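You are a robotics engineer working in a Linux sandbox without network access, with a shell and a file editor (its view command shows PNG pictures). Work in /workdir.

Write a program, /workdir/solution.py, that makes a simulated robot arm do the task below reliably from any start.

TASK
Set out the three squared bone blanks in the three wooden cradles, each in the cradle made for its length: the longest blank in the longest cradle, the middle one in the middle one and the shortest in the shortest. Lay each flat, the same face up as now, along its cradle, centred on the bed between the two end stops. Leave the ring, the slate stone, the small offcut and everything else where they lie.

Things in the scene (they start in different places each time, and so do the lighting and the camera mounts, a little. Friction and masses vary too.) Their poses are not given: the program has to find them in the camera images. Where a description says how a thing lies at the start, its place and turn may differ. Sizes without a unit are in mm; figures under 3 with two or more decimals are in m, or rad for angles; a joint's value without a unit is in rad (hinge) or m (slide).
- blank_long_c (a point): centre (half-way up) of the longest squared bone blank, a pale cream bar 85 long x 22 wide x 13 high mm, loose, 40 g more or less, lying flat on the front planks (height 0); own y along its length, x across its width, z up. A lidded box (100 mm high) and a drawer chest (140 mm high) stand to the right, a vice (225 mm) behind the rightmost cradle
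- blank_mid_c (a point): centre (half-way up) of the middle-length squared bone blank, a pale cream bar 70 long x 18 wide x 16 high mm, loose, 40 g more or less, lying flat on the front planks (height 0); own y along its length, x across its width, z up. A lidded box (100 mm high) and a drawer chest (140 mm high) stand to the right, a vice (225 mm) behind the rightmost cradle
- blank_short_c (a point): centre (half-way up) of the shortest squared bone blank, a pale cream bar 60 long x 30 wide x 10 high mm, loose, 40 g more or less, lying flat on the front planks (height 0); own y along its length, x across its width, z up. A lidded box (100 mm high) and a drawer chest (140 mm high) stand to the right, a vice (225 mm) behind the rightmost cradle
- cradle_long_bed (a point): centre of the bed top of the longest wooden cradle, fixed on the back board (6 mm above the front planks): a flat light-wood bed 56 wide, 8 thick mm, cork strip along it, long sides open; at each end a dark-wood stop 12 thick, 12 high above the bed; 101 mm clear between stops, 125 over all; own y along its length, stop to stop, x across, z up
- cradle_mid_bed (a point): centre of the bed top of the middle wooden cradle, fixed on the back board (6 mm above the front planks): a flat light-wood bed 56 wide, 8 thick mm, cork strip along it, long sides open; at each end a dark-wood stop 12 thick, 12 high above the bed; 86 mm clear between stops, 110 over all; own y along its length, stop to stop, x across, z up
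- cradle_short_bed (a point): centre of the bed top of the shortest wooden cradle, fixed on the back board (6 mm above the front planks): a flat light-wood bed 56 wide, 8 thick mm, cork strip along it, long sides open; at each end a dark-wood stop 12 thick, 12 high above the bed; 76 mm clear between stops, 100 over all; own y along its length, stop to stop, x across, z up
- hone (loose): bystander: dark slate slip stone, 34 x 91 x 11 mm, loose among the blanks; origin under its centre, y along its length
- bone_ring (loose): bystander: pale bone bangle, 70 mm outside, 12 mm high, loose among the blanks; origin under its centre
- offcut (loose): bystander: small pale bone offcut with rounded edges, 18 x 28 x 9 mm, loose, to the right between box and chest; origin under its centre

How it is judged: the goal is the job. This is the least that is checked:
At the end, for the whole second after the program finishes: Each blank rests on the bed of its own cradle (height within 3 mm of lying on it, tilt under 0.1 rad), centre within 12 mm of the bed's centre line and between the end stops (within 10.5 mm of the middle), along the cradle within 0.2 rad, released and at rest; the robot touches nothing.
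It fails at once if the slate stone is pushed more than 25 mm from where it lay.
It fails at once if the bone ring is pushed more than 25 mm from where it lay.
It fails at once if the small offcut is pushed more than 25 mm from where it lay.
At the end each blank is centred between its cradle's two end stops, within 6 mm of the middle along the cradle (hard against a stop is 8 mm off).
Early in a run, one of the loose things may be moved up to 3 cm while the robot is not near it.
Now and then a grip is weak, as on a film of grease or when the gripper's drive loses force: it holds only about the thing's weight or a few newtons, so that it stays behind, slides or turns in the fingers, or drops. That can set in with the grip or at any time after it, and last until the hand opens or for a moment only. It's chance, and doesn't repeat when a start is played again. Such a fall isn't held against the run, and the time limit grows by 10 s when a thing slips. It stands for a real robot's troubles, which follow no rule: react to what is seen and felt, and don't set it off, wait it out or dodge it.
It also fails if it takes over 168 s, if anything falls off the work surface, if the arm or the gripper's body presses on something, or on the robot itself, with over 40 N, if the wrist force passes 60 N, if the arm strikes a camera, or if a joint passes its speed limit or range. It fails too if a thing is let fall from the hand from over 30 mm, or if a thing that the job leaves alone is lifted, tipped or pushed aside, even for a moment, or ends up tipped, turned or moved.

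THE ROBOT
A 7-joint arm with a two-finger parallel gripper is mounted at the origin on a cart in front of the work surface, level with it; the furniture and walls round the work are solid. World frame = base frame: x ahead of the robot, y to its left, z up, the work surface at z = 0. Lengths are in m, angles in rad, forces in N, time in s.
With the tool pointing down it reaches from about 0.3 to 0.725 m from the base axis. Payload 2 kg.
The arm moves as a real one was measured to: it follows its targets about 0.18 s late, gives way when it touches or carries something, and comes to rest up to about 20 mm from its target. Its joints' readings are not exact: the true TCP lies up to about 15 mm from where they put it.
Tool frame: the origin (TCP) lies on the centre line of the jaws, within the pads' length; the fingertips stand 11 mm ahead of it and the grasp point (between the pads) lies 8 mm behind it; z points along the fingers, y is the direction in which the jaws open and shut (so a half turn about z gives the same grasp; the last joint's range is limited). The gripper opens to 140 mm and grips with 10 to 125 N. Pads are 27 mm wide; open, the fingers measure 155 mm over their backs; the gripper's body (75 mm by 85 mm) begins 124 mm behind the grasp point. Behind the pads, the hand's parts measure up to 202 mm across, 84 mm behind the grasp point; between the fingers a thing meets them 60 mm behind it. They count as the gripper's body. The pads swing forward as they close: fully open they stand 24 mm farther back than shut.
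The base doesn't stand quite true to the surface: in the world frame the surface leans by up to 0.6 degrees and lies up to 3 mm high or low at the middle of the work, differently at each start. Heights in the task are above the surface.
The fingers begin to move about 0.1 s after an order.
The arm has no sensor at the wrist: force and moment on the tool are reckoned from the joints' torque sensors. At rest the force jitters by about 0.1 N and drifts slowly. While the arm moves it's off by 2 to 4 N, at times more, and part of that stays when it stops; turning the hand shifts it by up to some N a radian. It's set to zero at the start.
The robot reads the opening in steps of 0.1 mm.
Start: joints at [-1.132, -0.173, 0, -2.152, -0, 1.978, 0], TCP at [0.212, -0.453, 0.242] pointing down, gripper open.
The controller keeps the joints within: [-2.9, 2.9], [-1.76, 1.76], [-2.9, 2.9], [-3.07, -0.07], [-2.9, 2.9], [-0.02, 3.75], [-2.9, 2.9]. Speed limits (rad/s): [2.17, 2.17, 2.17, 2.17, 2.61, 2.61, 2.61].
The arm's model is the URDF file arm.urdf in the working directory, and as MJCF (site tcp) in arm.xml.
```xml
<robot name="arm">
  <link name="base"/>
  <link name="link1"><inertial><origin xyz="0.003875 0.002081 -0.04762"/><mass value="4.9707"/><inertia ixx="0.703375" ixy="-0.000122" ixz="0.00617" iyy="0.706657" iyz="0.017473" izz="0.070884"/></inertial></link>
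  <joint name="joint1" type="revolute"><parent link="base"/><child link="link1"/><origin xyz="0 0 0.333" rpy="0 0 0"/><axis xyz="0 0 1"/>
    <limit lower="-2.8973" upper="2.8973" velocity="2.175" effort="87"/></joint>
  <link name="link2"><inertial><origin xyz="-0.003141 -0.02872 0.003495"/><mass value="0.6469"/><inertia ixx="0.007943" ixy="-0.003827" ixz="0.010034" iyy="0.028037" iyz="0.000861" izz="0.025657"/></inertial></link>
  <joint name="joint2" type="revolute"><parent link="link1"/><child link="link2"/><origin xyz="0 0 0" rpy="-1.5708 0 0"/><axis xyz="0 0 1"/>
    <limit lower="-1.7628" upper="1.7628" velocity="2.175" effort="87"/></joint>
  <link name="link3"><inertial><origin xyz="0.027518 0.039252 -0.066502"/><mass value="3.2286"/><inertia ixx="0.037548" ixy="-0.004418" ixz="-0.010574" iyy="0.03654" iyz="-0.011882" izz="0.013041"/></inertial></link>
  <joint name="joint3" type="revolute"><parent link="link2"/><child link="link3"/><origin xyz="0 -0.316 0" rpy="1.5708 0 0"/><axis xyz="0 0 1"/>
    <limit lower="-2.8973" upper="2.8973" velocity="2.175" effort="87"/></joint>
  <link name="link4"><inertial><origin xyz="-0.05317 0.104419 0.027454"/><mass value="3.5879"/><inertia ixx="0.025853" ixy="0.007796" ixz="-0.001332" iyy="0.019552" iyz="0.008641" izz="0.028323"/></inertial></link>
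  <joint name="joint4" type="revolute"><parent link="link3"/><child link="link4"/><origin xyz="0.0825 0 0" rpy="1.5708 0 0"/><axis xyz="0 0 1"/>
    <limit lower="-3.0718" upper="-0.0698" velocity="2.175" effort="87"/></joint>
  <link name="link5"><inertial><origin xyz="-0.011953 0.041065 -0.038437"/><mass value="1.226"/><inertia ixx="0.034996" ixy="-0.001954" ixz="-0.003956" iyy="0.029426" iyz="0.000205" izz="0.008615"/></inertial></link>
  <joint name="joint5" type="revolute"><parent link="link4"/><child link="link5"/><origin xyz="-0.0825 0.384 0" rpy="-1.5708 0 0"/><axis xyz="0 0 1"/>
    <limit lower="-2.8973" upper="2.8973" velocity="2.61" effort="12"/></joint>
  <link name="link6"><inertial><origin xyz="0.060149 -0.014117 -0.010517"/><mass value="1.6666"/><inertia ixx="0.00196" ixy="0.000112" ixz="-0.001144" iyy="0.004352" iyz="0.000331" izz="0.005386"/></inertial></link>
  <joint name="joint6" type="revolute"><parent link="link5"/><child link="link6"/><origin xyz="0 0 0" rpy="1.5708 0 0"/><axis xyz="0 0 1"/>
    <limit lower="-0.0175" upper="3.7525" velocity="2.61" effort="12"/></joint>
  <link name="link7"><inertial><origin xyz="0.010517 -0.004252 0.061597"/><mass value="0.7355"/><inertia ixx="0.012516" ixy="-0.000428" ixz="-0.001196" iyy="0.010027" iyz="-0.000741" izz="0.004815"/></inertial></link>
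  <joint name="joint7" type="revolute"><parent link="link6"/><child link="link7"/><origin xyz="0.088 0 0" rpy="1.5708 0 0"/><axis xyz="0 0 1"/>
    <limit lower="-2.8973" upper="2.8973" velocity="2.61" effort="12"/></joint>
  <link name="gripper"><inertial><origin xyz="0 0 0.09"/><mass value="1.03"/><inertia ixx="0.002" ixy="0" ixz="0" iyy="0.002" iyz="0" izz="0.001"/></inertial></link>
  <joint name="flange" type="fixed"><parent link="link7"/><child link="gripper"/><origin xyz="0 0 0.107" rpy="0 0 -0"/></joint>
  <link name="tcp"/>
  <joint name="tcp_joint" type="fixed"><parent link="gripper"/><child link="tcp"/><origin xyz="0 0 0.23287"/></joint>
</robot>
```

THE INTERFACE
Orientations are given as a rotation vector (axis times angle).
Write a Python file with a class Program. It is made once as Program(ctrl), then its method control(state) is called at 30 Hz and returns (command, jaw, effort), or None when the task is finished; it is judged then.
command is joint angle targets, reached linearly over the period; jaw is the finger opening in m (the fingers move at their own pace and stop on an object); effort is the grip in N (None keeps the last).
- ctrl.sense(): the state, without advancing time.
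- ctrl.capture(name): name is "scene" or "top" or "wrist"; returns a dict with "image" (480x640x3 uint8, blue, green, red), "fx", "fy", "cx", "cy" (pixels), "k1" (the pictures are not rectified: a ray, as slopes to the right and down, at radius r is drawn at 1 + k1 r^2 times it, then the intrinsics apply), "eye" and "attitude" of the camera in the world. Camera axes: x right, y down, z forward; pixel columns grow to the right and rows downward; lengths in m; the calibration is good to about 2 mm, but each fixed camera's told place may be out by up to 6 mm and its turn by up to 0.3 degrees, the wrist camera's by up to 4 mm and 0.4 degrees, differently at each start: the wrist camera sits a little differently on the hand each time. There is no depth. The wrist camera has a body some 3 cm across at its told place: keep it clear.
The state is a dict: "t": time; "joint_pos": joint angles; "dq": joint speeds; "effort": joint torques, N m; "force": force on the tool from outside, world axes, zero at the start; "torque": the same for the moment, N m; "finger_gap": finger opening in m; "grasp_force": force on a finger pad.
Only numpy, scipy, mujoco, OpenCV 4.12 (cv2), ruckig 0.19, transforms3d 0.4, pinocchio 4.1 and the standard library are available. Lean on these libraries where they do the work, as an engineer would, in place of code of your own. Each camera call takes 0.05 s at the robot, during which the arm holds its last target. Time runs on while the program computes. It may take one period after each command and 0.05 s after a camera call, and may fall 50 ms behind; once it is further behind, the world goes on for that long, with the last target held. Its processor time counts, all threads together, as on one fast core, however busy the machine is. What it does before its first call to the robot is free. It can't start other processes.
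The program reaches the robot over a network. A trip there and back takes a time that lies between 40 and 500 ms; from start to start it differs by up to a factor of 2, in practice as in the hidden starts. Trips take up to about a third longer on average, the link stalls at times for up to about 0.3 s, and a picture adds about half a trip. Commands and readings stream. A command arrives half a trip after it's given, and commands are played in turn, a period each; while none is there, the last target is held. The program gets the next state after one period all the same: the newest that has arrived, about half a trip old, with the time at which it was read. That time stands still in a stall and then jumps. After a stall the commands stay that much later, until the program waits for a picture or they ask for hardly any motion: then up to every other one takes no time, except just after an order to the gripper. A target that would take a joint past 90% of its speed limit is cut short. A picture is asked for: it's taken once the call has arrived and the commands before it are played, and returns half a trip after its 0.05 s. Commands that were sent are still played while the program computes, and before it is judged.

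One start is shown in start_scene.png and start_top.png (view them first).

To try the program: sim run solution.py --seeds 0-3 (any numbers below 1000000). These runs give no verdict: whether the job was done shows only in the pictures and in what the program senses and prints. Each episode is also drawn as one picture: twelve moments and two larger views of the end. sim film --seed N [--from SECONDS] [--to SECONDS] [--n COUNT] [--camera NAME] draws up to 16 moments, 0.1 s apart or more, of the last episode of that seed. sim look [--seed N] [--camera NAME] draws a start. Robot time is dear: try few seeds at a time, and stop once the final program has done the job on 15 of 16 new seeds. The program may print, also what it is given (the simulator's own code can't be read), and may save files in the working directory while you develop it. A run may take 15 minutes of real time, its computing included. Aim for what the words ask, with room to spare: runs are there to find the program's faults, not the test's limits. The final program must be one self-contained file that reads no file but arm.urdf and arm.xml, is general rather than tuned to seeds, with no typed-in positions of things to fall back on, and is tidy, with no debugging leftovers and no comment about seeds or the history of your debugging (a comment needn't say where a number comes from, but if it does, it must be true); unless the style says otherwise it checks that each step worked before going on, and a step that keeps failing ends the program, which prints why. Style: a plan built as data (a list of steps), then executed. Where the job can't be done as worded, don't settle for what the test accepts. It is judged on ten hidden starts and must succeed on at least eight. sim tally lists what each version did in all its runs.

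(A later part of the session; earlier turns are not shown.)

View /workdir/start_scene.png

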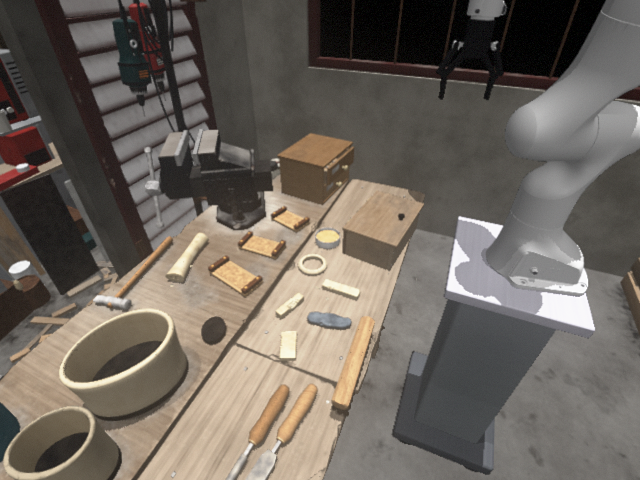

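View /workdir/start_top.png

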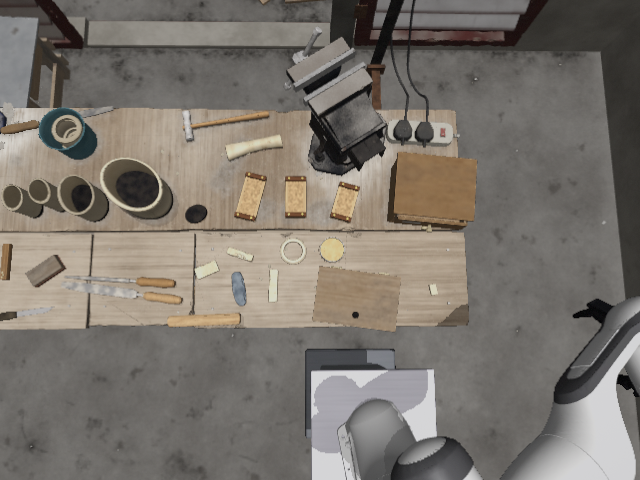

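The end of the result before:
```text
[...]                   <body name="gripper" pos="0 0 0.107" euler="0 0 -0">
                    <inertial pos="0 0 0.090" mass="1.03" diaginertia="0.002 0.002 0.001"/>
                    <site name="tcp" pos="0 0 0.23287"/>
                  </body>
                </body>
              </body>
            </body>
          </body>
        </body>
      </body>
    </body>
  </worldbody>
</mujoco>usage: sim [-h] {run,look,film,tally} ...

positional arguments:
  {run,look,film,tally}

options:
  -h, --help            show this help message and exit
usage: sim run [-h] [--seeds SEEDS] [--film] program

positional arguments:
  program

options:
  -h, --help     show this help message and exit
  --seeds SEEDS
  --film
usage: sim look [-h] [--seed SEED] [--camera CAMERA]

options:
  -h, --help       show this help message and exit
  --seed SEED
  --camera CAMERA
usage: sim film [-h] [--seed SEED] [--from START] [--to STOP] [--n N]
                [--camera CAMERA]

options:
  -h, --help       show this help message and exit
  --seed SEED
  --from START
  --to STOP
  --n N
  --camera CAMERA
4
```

```bash
cd /workdir; for s in 1 2 3 4 5 6; do sim look --seed $s --camera top; done; sim look --seed 1 --camera wrist; ls pics; python -c "import matplotlib; print(matplotlib.__version__)"; python --version
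```

```text
picture: /workdir/pics/look_1.png
picture: /workdir/pics/look_2.png
picture: /workdir/pics/look_3.png
picture: /workdir/pics/look_4.png
picture: /workdir/pics/look_5.png
picture: /workdir/pics/look_6.png
picture: /workdir/pics/look_7.png
look_1.png
look_2.png
look_3.png
look_4.png
look_5.png
look_6.png
look_7.png
Python 3.13.15
Traceback (most recent call last):
  File "<string>", line 1, in <module>
    import matplotlib; print(matplotlib.__version__)
    ^^^^^^^^^^^^^^^^^
ModuleNotFoundError: No module named 'matplotlib'
```

```bash
cd /workdir; python -c "
import cv2,numpy as np
ims=[cv2.imread(f'pics/look_{i}.png') for i in range(1,7)]
print(ims[0].shape)
c=[cv2.resize(i[120:350,150:490],None,fx=2,fy=2,interpolation=cv2.INTER_CUBIC) for i in ims]
cv2.imwrite('m.png',np.vstack([np.hstack(c[0:2]),np.hstack(c[2:4]),np.hstack(c[4:6])]))"
```

View /workdir/m.png

View /workdir/pics/look_7.png

```text
(480, 640, 3)
```

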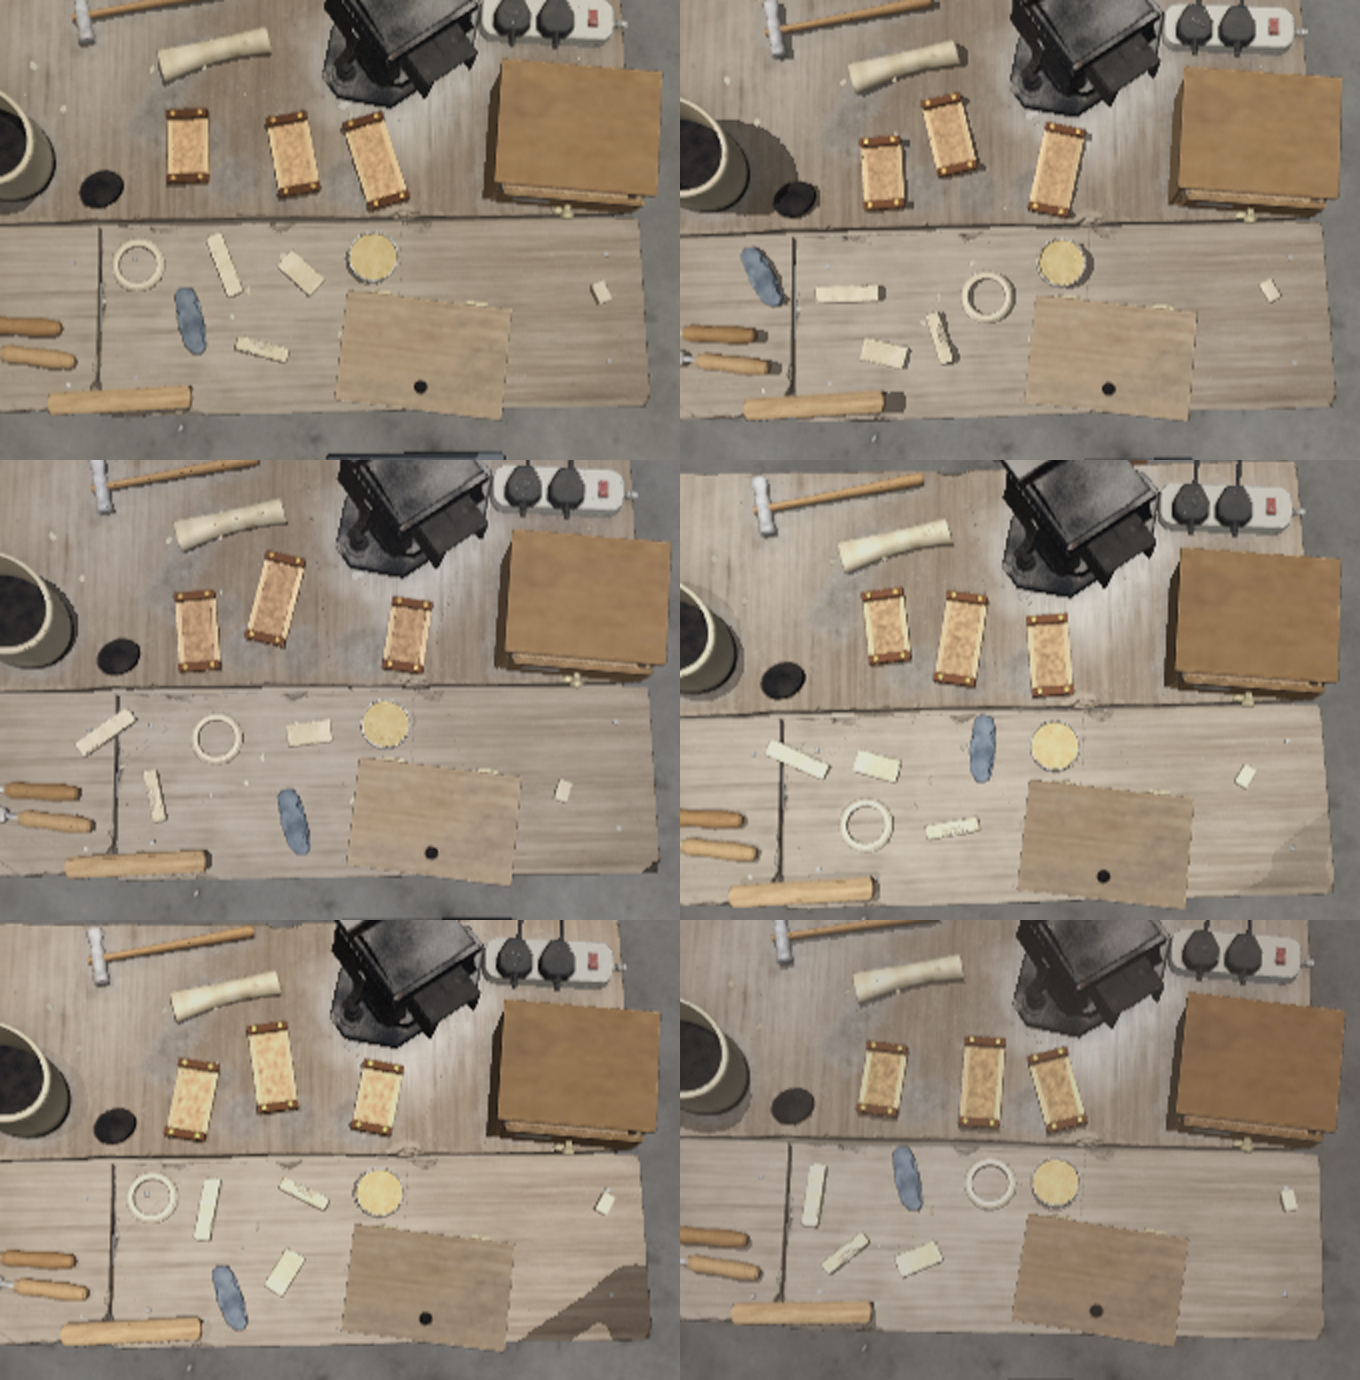

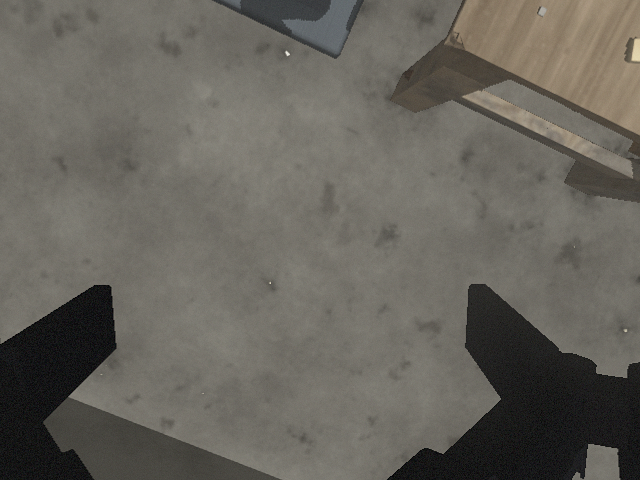

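```bash
cd /workdir; mkdir -p dev data; cat > dev/probe0.py <<'E'
import numpy as np, pickle, mujoco
np.set_printoptions(precision=4,suppress=True)
class Program:
    def __init__(s,c):
        s.c=c
    def control(s,st):
        m=mujoco.MjModel.from_xml_path('arm.xml');d=mujoco.MjData(m);d.qpos[:]=st['joint_pos'];mujoco.mj_kinematics(m,d)
        print(st);p=d.site_xpos[0];R=d.site_xmat[0].reshape(3,3);print(p,R)
        from scipy.spatial.transform import Rotation as Ro
        o={}
        for n in ['scene','top','wrist']:
            f=s.c.capture(n);o[n]=f;print(n,{k:v for k,v in f.items() if k!='image'},s.c.sense()['t'])
        print(R.T@(f['eye']-p),R.T@Ro.from_rotvec(f['attitude']).as_matrix())
        pickle.dump(o,open('data/p0.pkl','wb'))
        return None
E
sim run dev/probe0.py --seeds 1
```

```text
seed 1: ran (2.64 s)
  peaks (forces smoothed over 0.04 s; joint_speed as a share of its limit): {'wrist_N': 0.04, 'joint_speed': 0.0}
  printed:
    {'t': 0.0, 'joint_pos': array([-1.132 , -0.1729,  0.    , -2.1528,  0.    ,  1.9782, -0.    ]), 'dq': array([-0.0022,  0.0003,  0.0025,  0.0024,  0.0014,  0.0021,  0.0012]), 'effort': array([  0.1666, -25.6258,   0.0796,  24.1138,   0.6909,   2.6075,
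             0.0547]), 'force': array([0., 0., 0.]), 'torque': array([ 0.0059, -0.0135,  0.004 ]), 'grasp_force': 0.0, 'finger_gap': 0.140052}
    [ 0.2122 -0.4521  0.2414] [[ 0.4249 -0.9053 -0.0007]
     [-0.9053 -0.4249  0.0016]
     [-0.0018 -0.     -1.    ]]
    scene {'fx': 340.6327656230004, 'fy': 340.6327656230004, 'cx': 317.8267034539465, 'cy': 233.91762477014473, 'k1': -0.03389418350689556, 'eye': array([0.221 , 0.7632, 0.5522]), 'attitude': array([-0.5928,  2.596 , -1.2694])} 0.3
    top {'fx': 506.60907381344026, 'fy': 506.60907381344026, 'cx': 322.51889030792097, 'cy': 245.14350216966568, 'k1': -0.008074245796799783, 'eye': array([0.2821, 0.1548, 1.3359]), 'attitude': array([-2.1322,  2.1726, -0.1554])} 0.725
    wrist {'fx': 525.3985553063109, 'fy': 525.3985553063109, 'cx': 322.2922855710657, 'cy': 248.35853976080656, 'k1': 0.002965034129506164, 'eye': array([ 0.193 , -0.3872,  0.4545]), 'attitude': array([2.8729, 0.6401, 0.0652])} 1.2083
    [-0.0673 -0.0102 -0.213 ] [[ 0.0003  0.9792  0.2028]
     [-1.      0.0004 -0.0001]
     [-0.0001 -0.2028  0.9792]]
1 run
```

```bash
cd /workdir; cat > dev/probe1.py <<'E'
import numpy as np, pickle, mujoco, time
from scipy.spatial.transform import Rotation as Ro
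np.set_printoptions(precision=4,suppress=True,linewidth=150)
m=mujoco.MjModel.from_xml_path('arm.xml');d=mujoco.MjData(m)
def fk(q):
    d.qpos[:]=q;mujoco.mj_kinematics(m,d);return d.site_xpos[0].copy(),d.site_xmat[0].reshape(3,3).copy()
def down(y): return Ro.from_euler('z',y).as_matrix()@np.diag([1,-1,-1.])
def ik(p,R,q):
    q=q.copy();J=np.zeros((6,7));k=[0,1,3,4,5,6]
    for i in range(20):
        a,b=fk(q);e=np.r_[p-a,Ro.from_matrix(R@b.T).as_rotvec()]
        if abs(e).max()<1e-6:break
        mujoco.mj_comPos(m,d);mujoco.mj_jacSite(m,d,J[:3],J[3:],0)
        q[k]+=np.linalg.solve(J[:,k],e)
    return q
class Program:
    def __init__(s,c):
        s.c=c;s.g=s.run();s.log=[];s.fr=[];s.jaw=0.14
    def control(s,st):
        s.st=st
        r=next(s.g,None)
        if r is not None: s.log.append((st,r[0].copy(),r[1]))
        return r
    def move(s,p,y,T):
        p=np.array(p);p0,y0=s.p,s.y;n=int(T*30)
        for i in range(1,n+1):
            u=i/n;u=u**3*(10-15*u+6*u*u)
            s.q=ik(p0+u*(p-p0),down(y0+u*(y-y0)),s.q);yield s.q,s.jaw,40
        s.p,s.y=p,y
    def hold(s,T):
        for i in range(int(T*30)): yield s.q,s.jaw,40
    def snap(s,n):
        f=s.c.capture(n);f['name']=n;f['st']=s.c.sense();s.fr.append(f)
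        p,R=fk(f['st']['joint_pos'])
        if n=='wrist':print(round(f['st']['t'],2),'err',(p-s.p)*1e3,(f['st']['joint_pos']-s.q)*1e3,R.T@(f['eye']-p),f['st']['force'],f['st']['finger_gap'])
    def run(s):
        s.q=s.st['joint_pos'].copy();s.q[2]=0;s.p,R=fk(s.q);s.y=np.arctan2(R[1,0],R[0,0])
        s.snap('top');s.snap('scene');s.snap('wrist')
        yield from s.move([0.38,-0.15,0.28],-0.3,2)
        for p,y,j in [([.42,.22,.25],0,.14),([.55,.12,.25],0,.14),([.55,.2,.12],0,.05),([.45,.22,.12],0,.05),([.42,.28,.08],0.8,.03),([.42,.2,.08],-0.8,.0)]:
            s.jaw=j
            yield from s.move(p,y,2);yield from s.hold(1.2);s.snap('wrist')
        s.snap('top');s.snap('scene')
        for i in range(8):
            yield from s.move(s.p+[0.001,0,0],s.y,.2);yield from s.hold(.6)
        for i in range(8):
            yield from s.move(s.p+[0,0,-.001],s.y,.2);yield from s.hold(.6)
        pickle.dump((s.fr,s.log),open(f'data/p1_{int(s.fr[0]["fx"]*1000)}.pkl','wb'))
E
sim run dev/probe1.py --seeds 1-2; ls data
```

```text
seed 1: ran (40.38 s)
  peaks (forces smoothed over 0.04 s; joint_speed as a share of its limit): {'wrist_N': 1.2, 'joint_speed': 0.51}
  printed:
    1.21 err [ 0.0017 -0.0013  0.0072] [ 0.0027 -0.0112 -0.0002  0.0038 -0.0011 -0.0022  0.0015] [-0.0673 -0.0102 -0.213 ] [-0.1384  0.1885  0.1096] 0.140052
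    6.87 err [-5.6418 -4.5438 -4.0464] [-10.5161  -5.846    8.1752 -13.2514   0.0048  -6.3027 -12.933 ] [-0.0673 -0.0102 -0.213 ] [-0.4474  3.6436  0.4174] 0.140052
    10.53 err [-1.5012  2.2357 -4.7219] [  5.9806  -8.5686  -1.5308 -24.4428   0.0148  23.7905  16.5055] [-0.0673 -0.0102 -0.213 ] [1.287  4.4368 0.4515] 0.140052
    14.16 err [-2.7407 -4.1191 -0.9917] [ -3.4494   4.6706  -1.5232   7.8863   0.0127 -20.4919 -15.1929] [-0.0673 -0.0102 -0.213 ] [2.3095 3.816  0.2039] 0.050028
    17.85 err [ 1.2401 -3.0059 -4.6859] [ -4.9698  25.8851  -1.5245  23.5707   0.0121 -21.1003 -16.1069] [-0.0673 -0.0102 -0.213 ] [0.7848 4.6602 0.9753] 0.050028
    21.48 err [-1.8593 -3.9088  0.3506] [ -2.8735   1.5031  -1.5311   7.295    0.0095 -21.8849  11.4185] [-0.0673 -0.0102 -0.213 ] [ 0.7558  4.0973 -0.656 ] 0.029964
    25.17 err [-1.5557  1.0201 -5.1135] [  5.1711  27.0768  -1.7891  23.3243   0.0098 -21.8927 -10.1461] [-0.0673 -0.0102 -0.213 ] [ 1.0497  2.678  -0.7474] 0.0
seed 2: ran (40.86 s)
  peaks (forces smoothed over 0.04 s; joint_speed as a share of its limit): {'wrist_N': 1.17, 'joint_speed': 0.51}
  printed:
    1.29 err [-0.0076  0.0019 -0.0054] [-0.0049  0.0021 -0.0066 -0.0085 -0.0015 -0.0037  0.0014] [-0.0673 -0.0102 -0.213 ] [ 0.3378 -0.2982  0.1657] 0.140052
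    6.97 err [-5.6108 -4.6662 -4.02  ] [-10.6109  -6.0045   7.9848 -13.3527   0.016   -6.3053 -13.1601] [-0.0673 -0.0102 -0.213 ] [-0.1681 -0.253   0.9721] 0.140052
    10.68 err [-1.5092  2.2356 -4.7165] [  5.9871  -8.5996  -1.5346 -24.4676   0.0152  23.7889  16.5055] [-0.0673 -0.0102 -0.213 ] [-1.1076 -0.572   0.189 ] 0.140052
    14.36 err [-2.7507 -4.1333 -0.9909] [ -3.4512   4.6156  -1.5352   7.8073   0.006  -20.4506 -15.1917] [-0.0673 -0.0102 -0.213 ] [ 0.3315 -0.4439 -0.3794] 0.050028
    18.04 err [ 1.2419 -3.0093 -4.688 ] [ -4.9689  25.8712  -1.5337  23.5426   0.0133 -21.0649 -16.1087] [-0.0673 -0.0102 -0.213 ] [-0.2994 -1.5812 -1.5708] 0.050028
    21.78 err [-1.8517 -3.9148  0.3714] [ -2.8852   1.4285  -1.5379   7.2476   0.0101 -21.8525  11.4058] [-0.0673 -0.0102 -0.213 ] [-0.2228  0.206  -0.8095] 0.029964
    25.53 err [-1.5328  0.9942 -5.1247] [  5.1206  27.113   -1.8123  23.3292   0.0139 -21.8461 -10.1852] [-0.0673 -0.0102 -0.213 ] [ 1.3048 -1.5266  0.2166] 0.0
seed 1 drawn, picture: /workdir/pics/film_3_1.png
seed 2 drawn, picture: /workdir/pics/film_3_2.png
2 run
p0.pkl
p1_506609.pkl
```

```bash
cd /workdir; ls -la data; python -c "
import cv2,numpy as np,pickle
np.set_printoptions(precision=1,suppress=True,linewidth=170)
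fr,log=pickle.load(open('data/p1_506609.pkl','rb'))
print([ (f['fx'],f['cx'],f['k1']) for f in fr[:3]])
w=[f['image'] for f in fr if f['name']=='wrist'][1:]
cv2.imwrite('m.png',np.vstack([np.hstack(w[0:2]),np.hstack(w[2:4]),np.hstack(w[4:6])]))
for st,q,j in log[50:330:4]: print(round(st['t'],2),(st['joint_pos']-q)*1e3,st['force'],round(st['finger_gap'],4), st['grasp_force'])
print()
for st,q,j in log[-400::12]: print(round(st['t'],2),(q-log[-400][1])*1e3,(st['joint_pos']-q)*1e3,st['force'],st['grasp_force'])
"
```

View /workdir/m.png

View /workdir/pics/film_3_1.png

```text
total 13128
drwxr-xr-x 2 agent agent     4096 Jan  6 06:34 .
drwxr-xr-x 5 agent agent     4096 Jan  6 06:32 ..
-rw-r--r-- 1 agent agent  2765677 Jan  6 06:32 p0.pkl
-rw-r--r-- 1 agent agent 10665185 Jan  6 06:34 p1_506609.pkl
[(506.60907381344026, 322.51889030792097, -0.008074245796799783), (340.6327656230004, 317.8267034539465, -0.03389418350689556), (525.3985553063109, 322.2922855710657, 0.002965034129506164)]
2.94 [-278.6   49.2    7.7    1.6    0.    47.    21.6] [-0.5 -1.3 -0.7] 0.1401 0.0
3.09 [-191.4   20.9    7.9  -12.4   -0.    35.8   21.4] [-0.3 -0.1 -0.1] 0.1401 0.0
3.23 [-117.7   10.7    7.9  -14.     0.    29.6   21.4] [0.8 1.7 0.4] 0.1401 0.0
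3.36 [-60.9   8.7   7.9 -13.6   0.   28.1  20.7] [ 0.4  2.1 -0.2] 0.1401 0.0
3.46 [-42.6  12.3   7.9  -9.8   0.   27.9  13.7] [ 1.8  0.1 -0. ] 0.1401 0.0
3.62 [-49.   21.3   7.9   0.1   0.   27.1  -6.5] [ 1.6 -1.2  0.8] 0.1401 0.0
3.75 [-98.2  34.7   7.9  15.3   0.   25.3 -44.5] [-0.7 -1.   0.2] 0.1401 0.0
3.89 [-173.6   47.5    7.9   31.8    0.    21.5  -97.4] [-0.1 -1.2  0.7] 0.1401 0.0
4.01 [-262.    52.8    7.9   43.9    0.    13.3 -163.6] [ 0.6 -1.9 -0.1] 0.1401 0.0
4.13 [-347.1   42.7    7.9   46.     0.    -1.2 -234.7] [-0.5 -2.5 -0.4] 0.1401 0.0
4.29 [-396.     9.6    7.9   28.2    0.   -18.2 -273.3] [-0.7 -1.1 -0.6] 0.1401 0.0
4.42 [-419.3  -41.     7.9   -8.7    0.   -34.8 -287.6] [-0.7 -0.9 -0. ] 0.1401 0.0
4.55 [-420.7  -96.4    8.   -52.9    0.   -50.2 -284.1] [ 0.7 -1.1  0.2] 0.1401 0.0
4.69 [-378.8 -145.9    8.   -95.1    0.   -62.1 -250.2] [ 0.4 -0.8  0.2] 0.1401 0.0
4.79 [-346.4 -183.2    8.  -128.7    0.   -65.9 -223.6] [ 1.4 -0.9  0.9] 0.1401 0.0
4.96 [-244.9 -185.4    8.  -146.     0.   -45.1 -153.7] [-1.  -0.5 -0.6] 0.1401 0.0
5.09 [-168.4 -158.2    8.  -134.     0.   -28.4 -104. ] [ 0.2 -1.  -1.4] 0.1401 0.0
5.22 [-105.4 -115.3    8.  -103.9    0.   -16.6  -65.4] [-0.3 -1.  -0. ] 0.1401 0.0
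5.34 [-59.5 -72.6   8.  -71.    0.   -9.9 -38.7] [-0.6  0.1  0.4] 0.1401 0.0
5.49 [-27.4 -34.6   8.  -40.    0.   -6.6 -21.3] [-1.   0.5  1. ] 0.1401 0.0
5.62 [-14.2 -15.6   8.  -23.5   0.   -6.3 -14.6] [ 0.1  0.1 -0.1] 0.1401 0.0
5.75 [-10.6  -7.1   8.  -15.5   0.   -6.3 -13.2] [-0.  -1.1  0.3] 0.1401 0.0
5.89 [-10.6  -6.    8.  -13.7   0.   -6.3 -13.2] [-0.4 -0.5  1.5] 0.1401 0.0
6.01 [-10.6  -6.    8.  -13.4   0.   -6.3 -13.2] [-0.7 -0.1  1.5] 0.1401 0.0
6.16 [-10.6  -6.    8.  -13.4   0.   -6.3 -13.2] [-0.4  0.1  1.3] 0.1401 0.0
6.29 [-10.6  -6.    8.  -13.3   0.   -6.3 -13.2] [-0.  -0.2  1.1] 0.1401 0.0
6.42 [-10.6  -6.    8.  -13.3   0.   -6.3 -13.2] [ 0.  -0.2  1. ] 0.1401 0.0
7.07 [-10.3  -6.2   8.  -13.6   0.   -6.3 -12.8] [-0.2 -0.4  1. ] 0.1401 0.0
7.2 [ -6.5  -8.8   8.  -16.1   0.   -6.3  -9. ] [-0.4 -0.3  1.1] 0.1401 0.0
7.29 [  3.7 -15.8   8.  -23.2  -0.   -6.3   1.2] [-0.5 -0.3  1.1] 0.1401 0.0
7.45 [ 21.4 -28.5   8.  -36.1   0.   -6.1  18.8] [-0.4 -0.1  1. ] 0.1401 0.0
7.57 [ 46.2 -47.4   8.  -55.3   0.   -5.6  43.6] [-1.  -0.1  1.1] 0.1401 0.0
7.73 [ 76.3 -71.6   6.5 -79.8   0.   -4.5  73.7] [-0.4  0.1 -0.5] 0.1401 0.0
7.86 [ 106.8  -97.4    3.  -106.7    0.    -2.5  106.9] [-0.8 -0.2 -0.4] 0.1401 0.0
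8.0 [ 127.4 -121.     1.5 -132.8    0.     0.6  135.2] [ 0.3 -0.  -0.4] 0.1401 0.0
8.13 [ 136.  -139.7    1.  -155.2    0.     4.8  146.3] [-1.4  0.9 -0.4] 0.1401 0.0
8.27 [ 133.2 -150.     0.1 -169.5    0.     9.7  144. ] [-2.3 -1.5 -0.6] 0.1401 0.0
8.35 [ 134.5 -161.3   -0.4 -184.9    0.    14.7  145.4] [-1.1  0.8  0.5] 0.1401 0.0
8.53 [ 105.8 -141.6   -1.2 -167.5    0.    18.9  116.9] [-2.1 -0.5 -0.9] 0.1401 0.0
8.65 [  85.7 -123.6   -1.4 -150.5    0.    21.9   97. ] [ 0.7 -0.3  0.7] 0.1401 0.0
8.78 [  63.6  -98.7   -1.5 -124.6    0.    23.4   75. ] [ 1.5  0.1 -1.4] 0.1401 0.0
8.93 [ 37.3 -64.   -1.5 -86.9   0.   23.8  48.8] [ 0.9  1.2 -1.6] 0.1401 0.0
9.07 [ 21.  -39.4  -1.5 -59.9   0.   23.8  32.5] [-0.5  1.7 -0.7] 0.1401 0.0
9.16 [ 13.4 -26.7  -1.5 -45.8   0.   23.8  24.8] [-0.1 -2.3 -0.6] 0.1401 0.0
9.33 [  6.6 -12.4  -1.5 -29.7   0.   23.8  17.6] [ 0.  -0.2 -0.1] 0.1401 0.0
9.43 [  6.   -9.3  -1.5 -26.1   0.   23.8  16.7] [-0.9 -0.1  0.5] 0.1401 0.0
9.6 [  6.   -8.6  -1.5 -24.7   0.   23.8  16.6] [-1.9 -0.8  0.8] 0.1401 0.0
9.72 [  6.   -8.6  -1.5 -24.5   0.   23.8  16.5] [-1.3 -0.4  1.6] 0.1401 0.0
9.87 [  6.   -8.6  -1.5 -24.5   0.   23.8  16.5] [-1.4 -0.2  1.2] 0.1401 0.0
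10.0 [  6.   -8.6  -1.5 -24.5   0.   23.8  16.5] [-1.3 -0.5  0.8] 0.1401 0.0
10.12 [  6.   -8.6  -1.5 -24.5   0.   23.8  16.5] [-1.2 -0.5  0.5] 0.1401 0.0
10.74 [  5.8  -8.7  -1.5 -24.2  -0.   23.4  16.3] [-1.  -0.5  0.2] 0.1401 0.0
10.88 [  4.1 -10.1  -1.5 -21.8   0.   19.7  14.7] [-1.1 -0.8  0.1] 0.1401 0.0
11.01 [ -0.4 -13.9  -1.5 -15.5   0.    9.6  10.1] [-1.  -1.   0.2] 0.1401 0.0
11.14 [ -8.3 -20.9  -1.5  -4.8   0.   -8.1   2.2] [-0.8 -0.7 -0. ] 0.1259 0.0
11.28 [-19.7 -31.7  -1.5   9.4  -0.  -33.3  -9.1] [-1.  -0.3  1.2] 0.0906 0.0
11.37 [-33.8 -46.1  -1.5  25.6   0.  -64.5 -23.3] [-1.4 -0.9  0.5] 0.0697 0.0
11.54 [-49.5 -59.9  -1.5  41.7   0.  -99.7 -39.2] [-1.1 -1.  -0.3] 0.05 0.0
11.66 [ -62.9  -74.    -1.5   56.1    0.  -136.2  -56. ] [ 0.9 -1.7  0.4] 0.05 0.0
11.81 [ -68.4  -82.1   -1.5   62.7    0.  -156.6  -71.9] [ 1.  -0.3  1. ] 0.05 0.0
11.92 [ -71.8  -91.8   -1.5   60.8    0.  -165.2  -80.3] [ 0.8 -1.9  1.2] 0.05 0.0
12.03 [ -69.8  -95.6   -1.5   52.2    0.  -161.3  -80.5] [ 1.9 -1.5 -0.3] 0.05 0.0
12.18 [ -60.6  -88.7   -1.5   38.6    0.  -141.6  -72.4] [ 0.7  0.3 -0.9] 0.05 0.0
12.36 [ -43.5  -67.1   -1.5   22.8    0.  -105.   -55.7] [1.4 1.6 1.9] 0.05 0.0
12.43 [-37.7 -59.1  -1.5  18.2   0.  -92.7 -50.1] [-0.6 -0.5 -1. ] 0.05 0.0
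12.62 [-20.8 -30.6  -1.5  10.4   0.  -57.4 -33.3] [-1.8 -0.3  0.7] 0.05 0.0
12.74 [-12.2 -14.4  -1.5   8.2   0.  -39.8 -24.7] [ 0.4  1.1 -0.8] 0.05 0.0
12.86 [ -7.   -3.7  -1.5   7.8   0.  -29.  -19.3] [-0.5 -1.1  0.8] 0.05 0.0
13.02 [ -3.7   3.7  -1.5   7.8   0.  -22.  -15.8] [ 0.   0.3 -1.1] 0.05 0.0
13.12 [ -3.5   4.6  -1.5   7.8   0.  -21.  -15.3] [ 0.7 -0.3 -0.8] 0.05 0.0

24.46 [0. 0. 0. 0. 0. 0. 0.] [  5.1  27.1  -1.8  23.3   0.  -21.9 -11.2] [ 1.3 -1.  -0. ] 0.0
24.86 [0. 0. 0. 0. 0. 0. 0.] [  5.1  27.1  -1.8  23.3   0.  -21.9 -10.2] [ 1.3 -1.5  0.4] 0.0
26.73 [-0.9  2.5  0.   2.9  0.  -0.5 -0.9] [  6.   24.7  -1.8  20.4   0.  -21.4  -9.3] [ 1.2 -2.   0.1] 0.0
27.13 [-0.9  2.5  0.   2.9  0.  -0.5 -0.9] [  5.8  24.7  -1.8  20.4   0.  -20.9  -9.3] [ 0.8 -2.2 -0.4] 0.0
27.54 [-1.8  4.9  0.   5.9  0.  -1.  -1.8] [  6.6  22.2  -1.8  17.4   0.  -20.3  -8.3] [ 0.7 -2.2 -0.2] 0.0
27.9 [-1.8  4.9  0.   5.9  0.  -1.  -1.8] [  6.1  22.2  -1.8  17.4   0.  -19.9  -8.3] [ 0.3 -2.3  0. ] 0.0
28.3 [-2.8  7.4  0.   8.9  0.  -1.5 -2.8] [  6.6  19.7  -1.8  14.5   0.  -19.3  -7.4] [ 0.9 -1.3 -0.5] 0.0
28.73 [-2.8  7.4  0.   8.9  0.  -1.5 -2.8] [  6.1  19.7  -1.8  14.5   0.  -18.8  -7.4] [ 2.  -2.  -0.1] 0.0
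29.13 [-3.7  9.8  0.  11.8  0.  -2.  -3.7] [  6.7  17.3  -1.8  11.5   0.  -18.2  -6.5] [ 2.1 -1.7  0.8] 0.0
29.54 [-3.7  9.8  0.  11.8  0.  -2.  -3.7] [  6.1  17.3  -1.8  11.5   0.  -17.7  -6.5] [ 0.8 -1.8  1.3] 0.0
29.93 [-4.6 12.3  0.  14.8  0.  -2.5 -4.6] [  6.8  14.8  -1.8   8.5   0.  -17.1  -5.6] [ 0.6 -1.8  1.2] 0.0
30.33 [-4.6 12.3  0.  14.8  0.  -2.5 -4.6] [  6.2  14.8  -1.8   8.5   0.  -16.6  -5.6] [-0.1 -1.2  1.6] 0.0
30.63 [-5.5 14.8  0.  17.7  0.  -3.  -5.5] [  6.9  12.4  -1.8   5.6   0.  -16.1  -4.7] [-0.  -1.2  1.2] 0.0
31.13 [-5.5 14.8  0.  17.7  0.  -3.  -5.5] [  6.9  12.4  -1.8   5.6   0.  -16.   -4.7] [ 0.2 -1.3  1.2] 0.0
31.52 [-6.4 17.2  0.  20.7  0.  -3.5 -6.4] [  7.    9.9  -1.8   2.6   0.  -15.   -3.8] [ 1.2 -0.4  0.3] 0.0
31.93 [-6.4 17.2  0.  20.7  0.  -3.5 -6.4] [  6.4   9.9  -1.8   2.6   0.  -14.5  -3.8] [0.6 0.3 0. ] 0.0
32.32 [-7.3 19.7  0.  23.7  0.  -4.  -7.3] [  7.1   7.5  -1.8  -0.4   0.  -13.9  -2.9] [ 0.2  0.5 -0.6] 0.0
32.73 [-7.3 19.7  0.  23.7  0.  -4.  -7.3] [  6.6   7.4  -1.8  -0.4   0.  -13.4  -2.9] [-0.3  0.4 -0.3] 0.0
33.11 [-7.3 21.7  0.  23.   0.  -1.3 -7.3] [  6.3   5.5  -1.8   0.4   0.  -16.1  -2.9] [-0.2  0.4  0.1] 0.0
33.54 [-7.3 21.7  0.  23.   0.  -1.3 -7.3] [  6.3   5.5  -1.8   0.4   0.  -15.5  -2.9] [-0.7  0.7 -0.8] 0.0
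33.91 [-7.3 23.7  0.  22.2 -0.   1.4 -7.3] [  6.3   3.5  -1.8   1.1   0.  -18.1  -2.9] [-0.6  0.2 -0.4] 0.0
34.34 [-7.3 23.7  0.  22.2 -0.   1.4 -7.3] [  6.3   3.5  -1.8   1.1   0.  -17.5  -2.9] [-0.2 -0.1 -0.9] 0.0
34.71 [-7.3 25.7  0.  21.5 -0.   4.2 -7.3] [  6.3   1.4  -1.8   1.8   0.  -20.2  -2.9] [-0. -0. -1.] 0.0
35.12 [-7.3 25.7  0.  21.5 -0.   4.2 -7.3] [  6.3   1.4  -1.8   1.8   0.  -19.6  -2.9] [-0.4 -0.3 -1. ] 0.0
35.52 [-7.3 27.7  0.  20.8 -0.   6.9 -7.3] [  6.3  -0.6  -1.8   2.5   0.  -22.2  -2.9] [-0.1 -0.2 -1.1] 0.0
35.92 [-7.3 27.7  0.  20.8 -0.   6.9 -7.3] [  6.3  -0.6  -1.8   2.5   0.  -21.6  -2.9] [ 0.7 -0.3 -1. ] 0.0
36.33 [-7.3 29.7  0.  20.1 -0.   9.6 -7.3] [  6.3  -2.6  -1.8   3.2   0.  -24.2  -2.9] [ 0.6  0.1 -1. ] 0.0
36.73 [-7.3 29.7  0.  20.1 -0.   9.6 -7.3] [  6.3  -2.2  -1.8   3.2   0.  -23.3  -2.9] [ 0.8 -0.4 -0.4] 0.0
37.13 [-7.3 31.7  0.  19.4 -0.  12.4 -7.3] [  6.3  -3.5  -1.8   3.9   0.  -25.4  -2.9] [ 1.3 -0.4 -0.5] 0.0
37.51 [-7.3 31.7  0.  19.4 -0.  12.4 -7.3] [  6.3  -2.4  -1.8   3.9   0.  -24.1  -2.9] [ 1.  -0.4 -0.1] 0.0
37.94 [-7.3 33.8  0.  18.7 -0.  15.1 -7.3] [  6.3  -2.9  -1.8   4.6   0.  -25.7  -2.9] [ 1.5 -1.1  1.2] 0.0
38.34 [-7.3 33.8  0.  18.7 -0.  15.1 -7.3] [  6.3  -1.8  -1.8   4.6   0.  -24.3  -2.9] [ 1.2 -1.   1. ] 0.0
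38.73 [-7.3 35.8  0.  18.  -0.  17.8 -7.3] [  6.3  -2.6  -1.8   5.3   0.  -26.1  -2.9] [ 0.3 -1.   1. ] 0.0
39.14 [-7.3 35.8  0.  18.  -0.  17.8 -7.3] [  6.3  -1.   -1.8   5.3   0.  -24.3  -2.9] [ 0.1 -0.2 -0.2] 0.0
```

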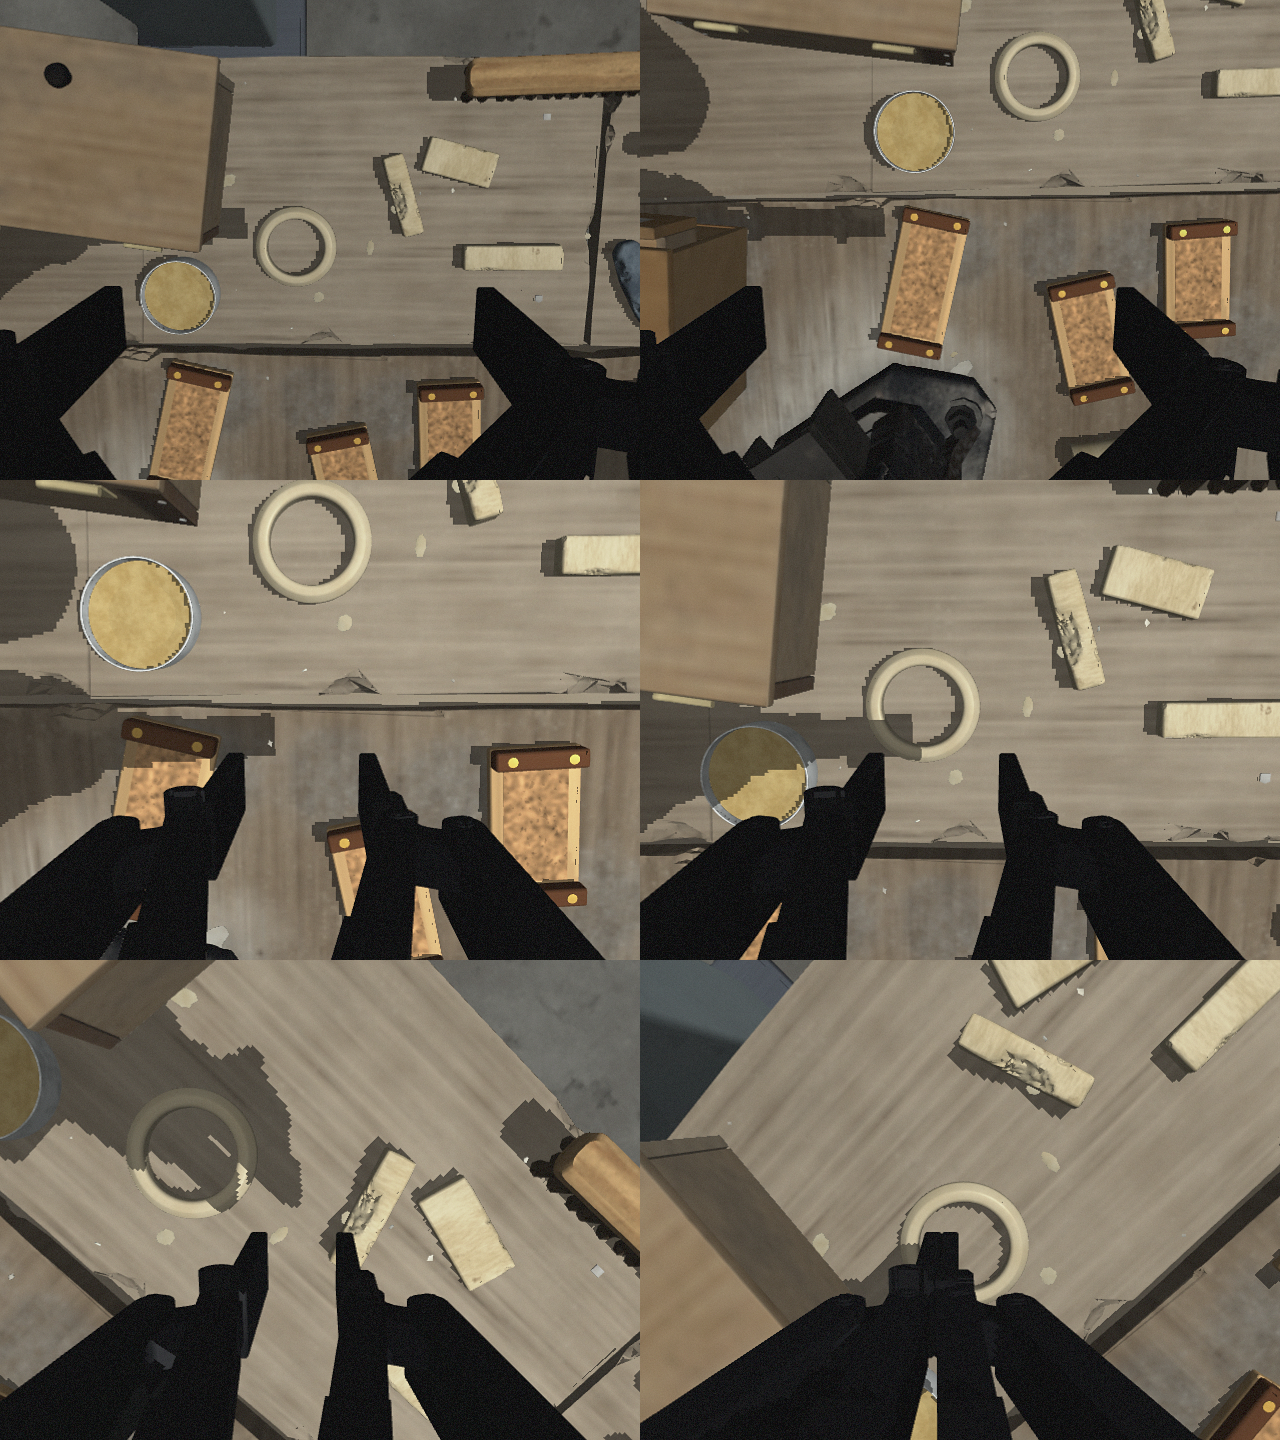

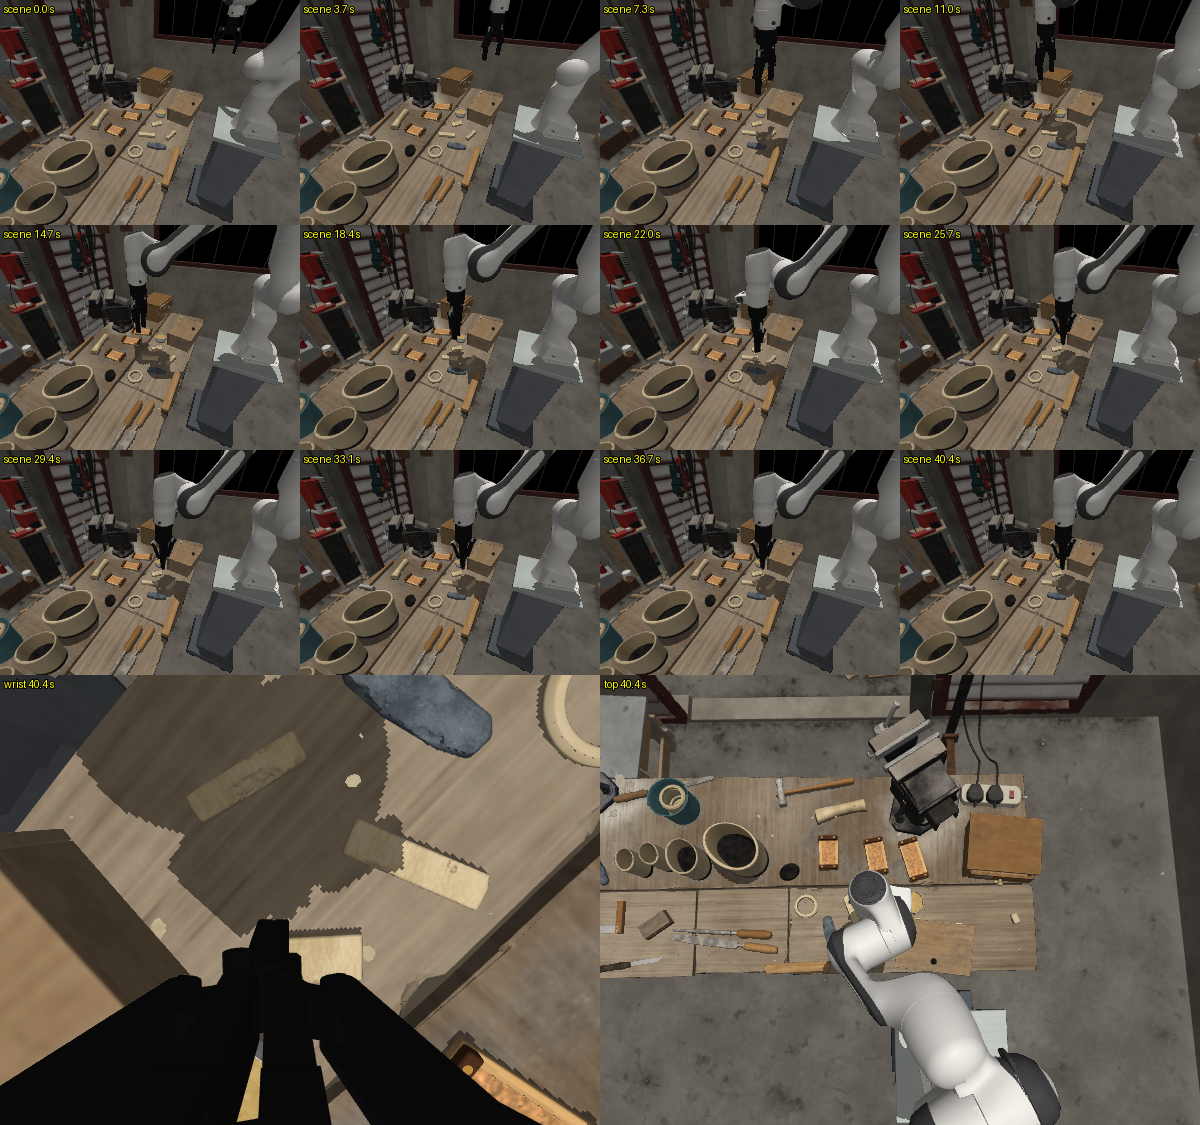

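```bash
cd /workdir; cat > dev/fit.py <<'E'
import numpy as np,pickle,mujoco
np.set_printoptions(precision=2,suppress=True,linewidth=170)
fr,log=pickle.load(open('data/p1_506609.pkl','rb'))
m=mujoco.MjModel.from_xml_path('arm.xml');d=mujoco.MjData(m)
def jac(q,back):
    d.qpos[:]=q;mujoco.mj_kinematics(m,d);mujoco.mj_comPos(m,d);J=np.zeros((6,7))
    p=d.site_xpos[0]-back*d.site_xmat[0].reshape(3,3)[:,2]
    mujoco.mj_jac(m,d,J[:3],J[3:],p,m.site_bodyid[0]);return J
T=np.array([l[0]['t'] for l in log]);Q=np.array([l[0]['joint_pos'] for l in log]);C=np.array([l[1] for l in log])
idx=[i for i in range(len(T)-1) if T[i+1]-T[i]>0.35]+list(range(len(T)-1,len(T)-380,-24))
for back in (0.233,0):
  for kx in (400,750):
    print(back,kx)
    for i in idx[:12]:
        J=jac(Q[i],back);K=np.diag([40,30,50,25,35,25,10])+J.T@np.diag([kx]*3+[15]*3)@J
        print(round(T[i],1),K@(C[i]-Q[i]),np.sign(np.round(Q[i]-Q[i-45],3)))
for i in idx[:8]:
    d.qpos[:]=Q[i];d.qvel[:]=0;mujoco.mj_forward(m,d);print(log[i][0]['effort']-d.qfrc_bias, d.qfrc_bias)
E
python dev/fit.py
```

```text
0.233 400
0.0 [ 0.   -0.1   0.   -0.06 -0.    0.07 -0.  ] [-1. -1.  1.  1.  0. -1. -1.]
6.5 [ 0.47 -0.55 -0.35  1.59  0.11  0.67  0.28] [1. 1. 0. 1. 0. 1. 1.]
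10.2 [-0.62 -0.51 -0.3   1.59 -0.13 -0.42 -0.35] [-1.  1.  0.  1.  0.  0. -1.]
13.9 [ 0.66 -0.64  0.59  0.24  0.13  0.8   0.31] [ 1.  1.  0. -1.  0.  1.  1.]
17.6 [ 0.72 -2.13  0.6  -0.04  0.12  0.82  0.3 ] [ 1. -1.  0. -1.  0.  1.  1.]
21.2 [ 0.8  -0.21  0.76 -0.   -0.16  0.77 -0.35] [ 1.  1.  0. -1.  0.  1. -1.]
25.0 [-0.71 -2.14 -0.41 -0.03  0.14  0.9   0.3 ] [-1. -1.  0. -1.  0.  1.  1.]
39.2 [-0.76 -0.22 -0.42  0.2   0.08  0.89  0.14] [0. 1. 0. 0. 0. 1. 0.]
38.4 [-0.77 -0.16 -0.42  0.22  0.08  0.89  0.14] [0. 1. 0. 0. 0. 1. 0.]
37.6 [-0.76 -0.17 -0.42  0.28  0.08  0.89  0.14] [0. 1. 0. 0. 0. 1. 0.]
36.8 [-0.76 -0.2  -0.42  0.35  0.08  0.89  0.14] [0. 1. 0. 0. 0. 1. 0.]
36.0 [-0.76 -0.38 -0.42  0.5   0.08  0.9   0.14] [0. 0. 0. 0. 0. 1. 0.]
0.233 750
0.0 [ 0.01 -0.12  0.   -0.09  0.    0.05 -0.  ] [-1. -1.  1.  1.  0. -1. -1.]
6.5 [ 0.65 -1.02 -0.17  2.51  0.14  0.95  0.28] [1. 1. 0. 1. 0. 1. 1.]
10.2 [-1.11 -1.29 -0.79  2.55 -0.19 -0.17 -0.35] [-1.  1.  0.  1.  0.  0. -1.]
13.9 [ 1.26 -0.84  1.16  0.39  0.17  0.83  0.31] [ 1.  1.  0. -1.  0.  1.  1.]
17.6 [ 1.31 -3.02  1.19  0.13  0.15  0.76  0.3 ] [ 1. -1.  0. -1.  0.  1.  1.]
21.2 [ 1.19 -0.15  1.16 -0.05 -0.15  0.76 -0.35] [ 1.  1.  0. -1.  0.  1. -1.]
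25.0 [-0.97 -2.96 -0.67  0.12  0.14  0.87  0.3 ] [-1. -1.  0. -1.  0.  1.  1.]
39.2 [-1.12 -0.19 -0.77  0.26  0.07  0.92  0.14] [0. 1. 0. 0. 0. 1. 0.]
38.4 [-1.12 -0.1  -0.77  0.28  0.07  0.92  0.14] [0. 1. 0. 0. 0. 1. 0.]
37.6 [-1.11 -0.13 -0.77  0.37  0.07  0.93  0.14] [0. 1. 0. 0. 0. 1. 0.]
36.8 [-1.12 -0.19 -0.77  0.49  0.07  0.94  0.14] [0. 1. 0. 0. 0. 1. 0.]
36.0 [-1.11 -0.49 -0.77  0.76  0.07  0.97  0.14] [0. 0. 0. 0. 0. 1. 0.]
0 400
0.0 [ 0.   -0.08  0.   -0.03  0.    0.08 -0.  ] [-1. -1.  1.  1.  0. -1. -1.]
6.5 [ 0.56 -1.02 -0.29  2.47  0.26  1.47  0.28] [1. 1. 0. 1. 0. 1. 1.]
10.2 [-0.62 -0.72 -0.31  1.56 -0.35 -0.4  -0.35] [-1.  1.  0.  1.  0.  0. -1.]
13.9 [ 0.67 -0.96  0.65  1.04  0.35  1.35  0.31] [ 1.  1.  0. -1.  0.  1.  1.]
17.6 [ 0.71 -2.09  0.58  0.61  0.36  1.06  0.3 ] [ 1. -1.  0. -1.  0.  1.  1.]
21.2 [ 0.8  -0.58  0.77  0.83 -0.02  1.28 -0.35] [ 1.  1.  0. -1.  0.  1. -1.]
25.0 [-0.7  -2.26 -0.4   0.85  0.05  1.24  0.3 ] [-1. -1.  0. -1.  0.  1.  1.]
39.2 [-0.76 -0.72 -0.41  1.24 -0.05  1.54  0.14] [0. 1. 0. 0. 0. 1. 0.]
38.4 [-0.76 -0.67 -0.41  1.26 -0.05  1.55  0.14] [0. 1. 0. 0. 0. 1. 0.]
37.6 [-0.76 -0.69 -0.41  1.34 -0.05  1.57  0.14] [0. 1. 0. 0. 0. 1. 0.]
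36.8 [-0.76 -0.75 -0.41  1.42 -0.06  1.59  0.14] [0. 1. 0. 0. 0. 1. 0.]
36.0 [-0.76 -0.94 -0.41  1.61 -0.06  1.61  0.14] [0. 0. 0. 0. 0. 1. 0.]
0 750
0.0 [ 0.01 -0.08  0.   -0.03  0.    0.08 -0.  ] [-1. -1.  1.  1.  0. -1. -1.]
6.5 [ 0.81 -1.89 -0.06  4.17  0.41  2.44  0.28] [1. 1. 0. 1. 0. 1. 1.]
10.2 [-1.11 -1.67 -0.8   2.49 -0.6  -0.13 -0.35] [-1.  1.  0.  1.  0.  0. -1.]
13.9 [ 1.27 -1.45  1.28  1.9   0.58  1.85  0.31] [ 1.  1.  0. -1.  0.  1.  1.]
17.6 [ 1.28 -2.93  1.15  1.35  0.59  1.22  0.3 ] [ 1. -1.  0. -1.  0.  1.  1.]
21.2 [ 1.19 -0.83  1.17  1.51  0.12  1.72 -0.35] [ 1.  1.  0. -1.  0.  1. -1.]
25.0 [-0.95 -3.18 -0.64  1.77 -0.04  1.5   0.3 ] [-1. -1.  0. -1.  0.  1.  1.]
39.2 [-1.11 -1.12 -0.75  2.21 -0.17  2.13  0.14] [0. 1. 0. 0. 0. 1. 0.]
38.4 [-1.11 -1.06 -0.75  2.24 -0.18  2.15  0.14] [0. 1. 0. 0. 0. 1. 0.]
37.6 [-1.11 -1.11 -0.75  2.35 -0.18  2.19  0.14] [0. 1. 0. 0. 0. 1. 0.]
36.8 [-1.11 -1.21 -0.75  2.51 -0.18  2.24  0.14] [0. 1. 0. 0. 0. 1. 0.]
36.0 [-1.11 -1.54 -0.75  2.84 -0.18  2.31  0.14] [0. 0. 0. 0. 0. 1. 0.]
[-0.16 -0.04 -0.19  0.15  0.01  0.02  0.01] [  0.   -25.55  -0.17  23.93   0.64   2.58  -0.  ]
[ 0.43 -0.25 -0.53  1.18  0.19  0.56  0.27] [  0.   -22.46  -0.3   23.93   0.6    2.55   0.  ]
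[-0.67 -0.13 -0.33  1.4  -0.07 -0.45 -0.41] [  0.   -31.71   0.    24.04   0.63   2.61   0.  ]
[ 0.82 -0.87  0.72  0.19  0.11  0.77  0.37] [  0.   -36.6    0.18  22.58   0.53   2.54  -0.  ]
[ 1.18 -2.79  1.    0.61  0.03  0.89  0.32] [  0.   -29.01  -0.01  21.9    0.5    2.53   0.  ]
[ 0.49 -0.71  0.4   0.24 -0.21  0.79 -0.4 ] [  0.   -29.88   0.04  20.95   0.49   2.53  -0.  ]
[-0.07 -1.93  0.2  -0.58  0.18  0.77  0.5 ] [  0.   -26.73  -0.03  20.5    0.4    2.49   0.  ]
[-0.72 -0.3  -0.36  0.24  0.03  0.86  0.19] [  0.   -26.93  -0.03  20.42   0.39   2.51   0.  ]
```

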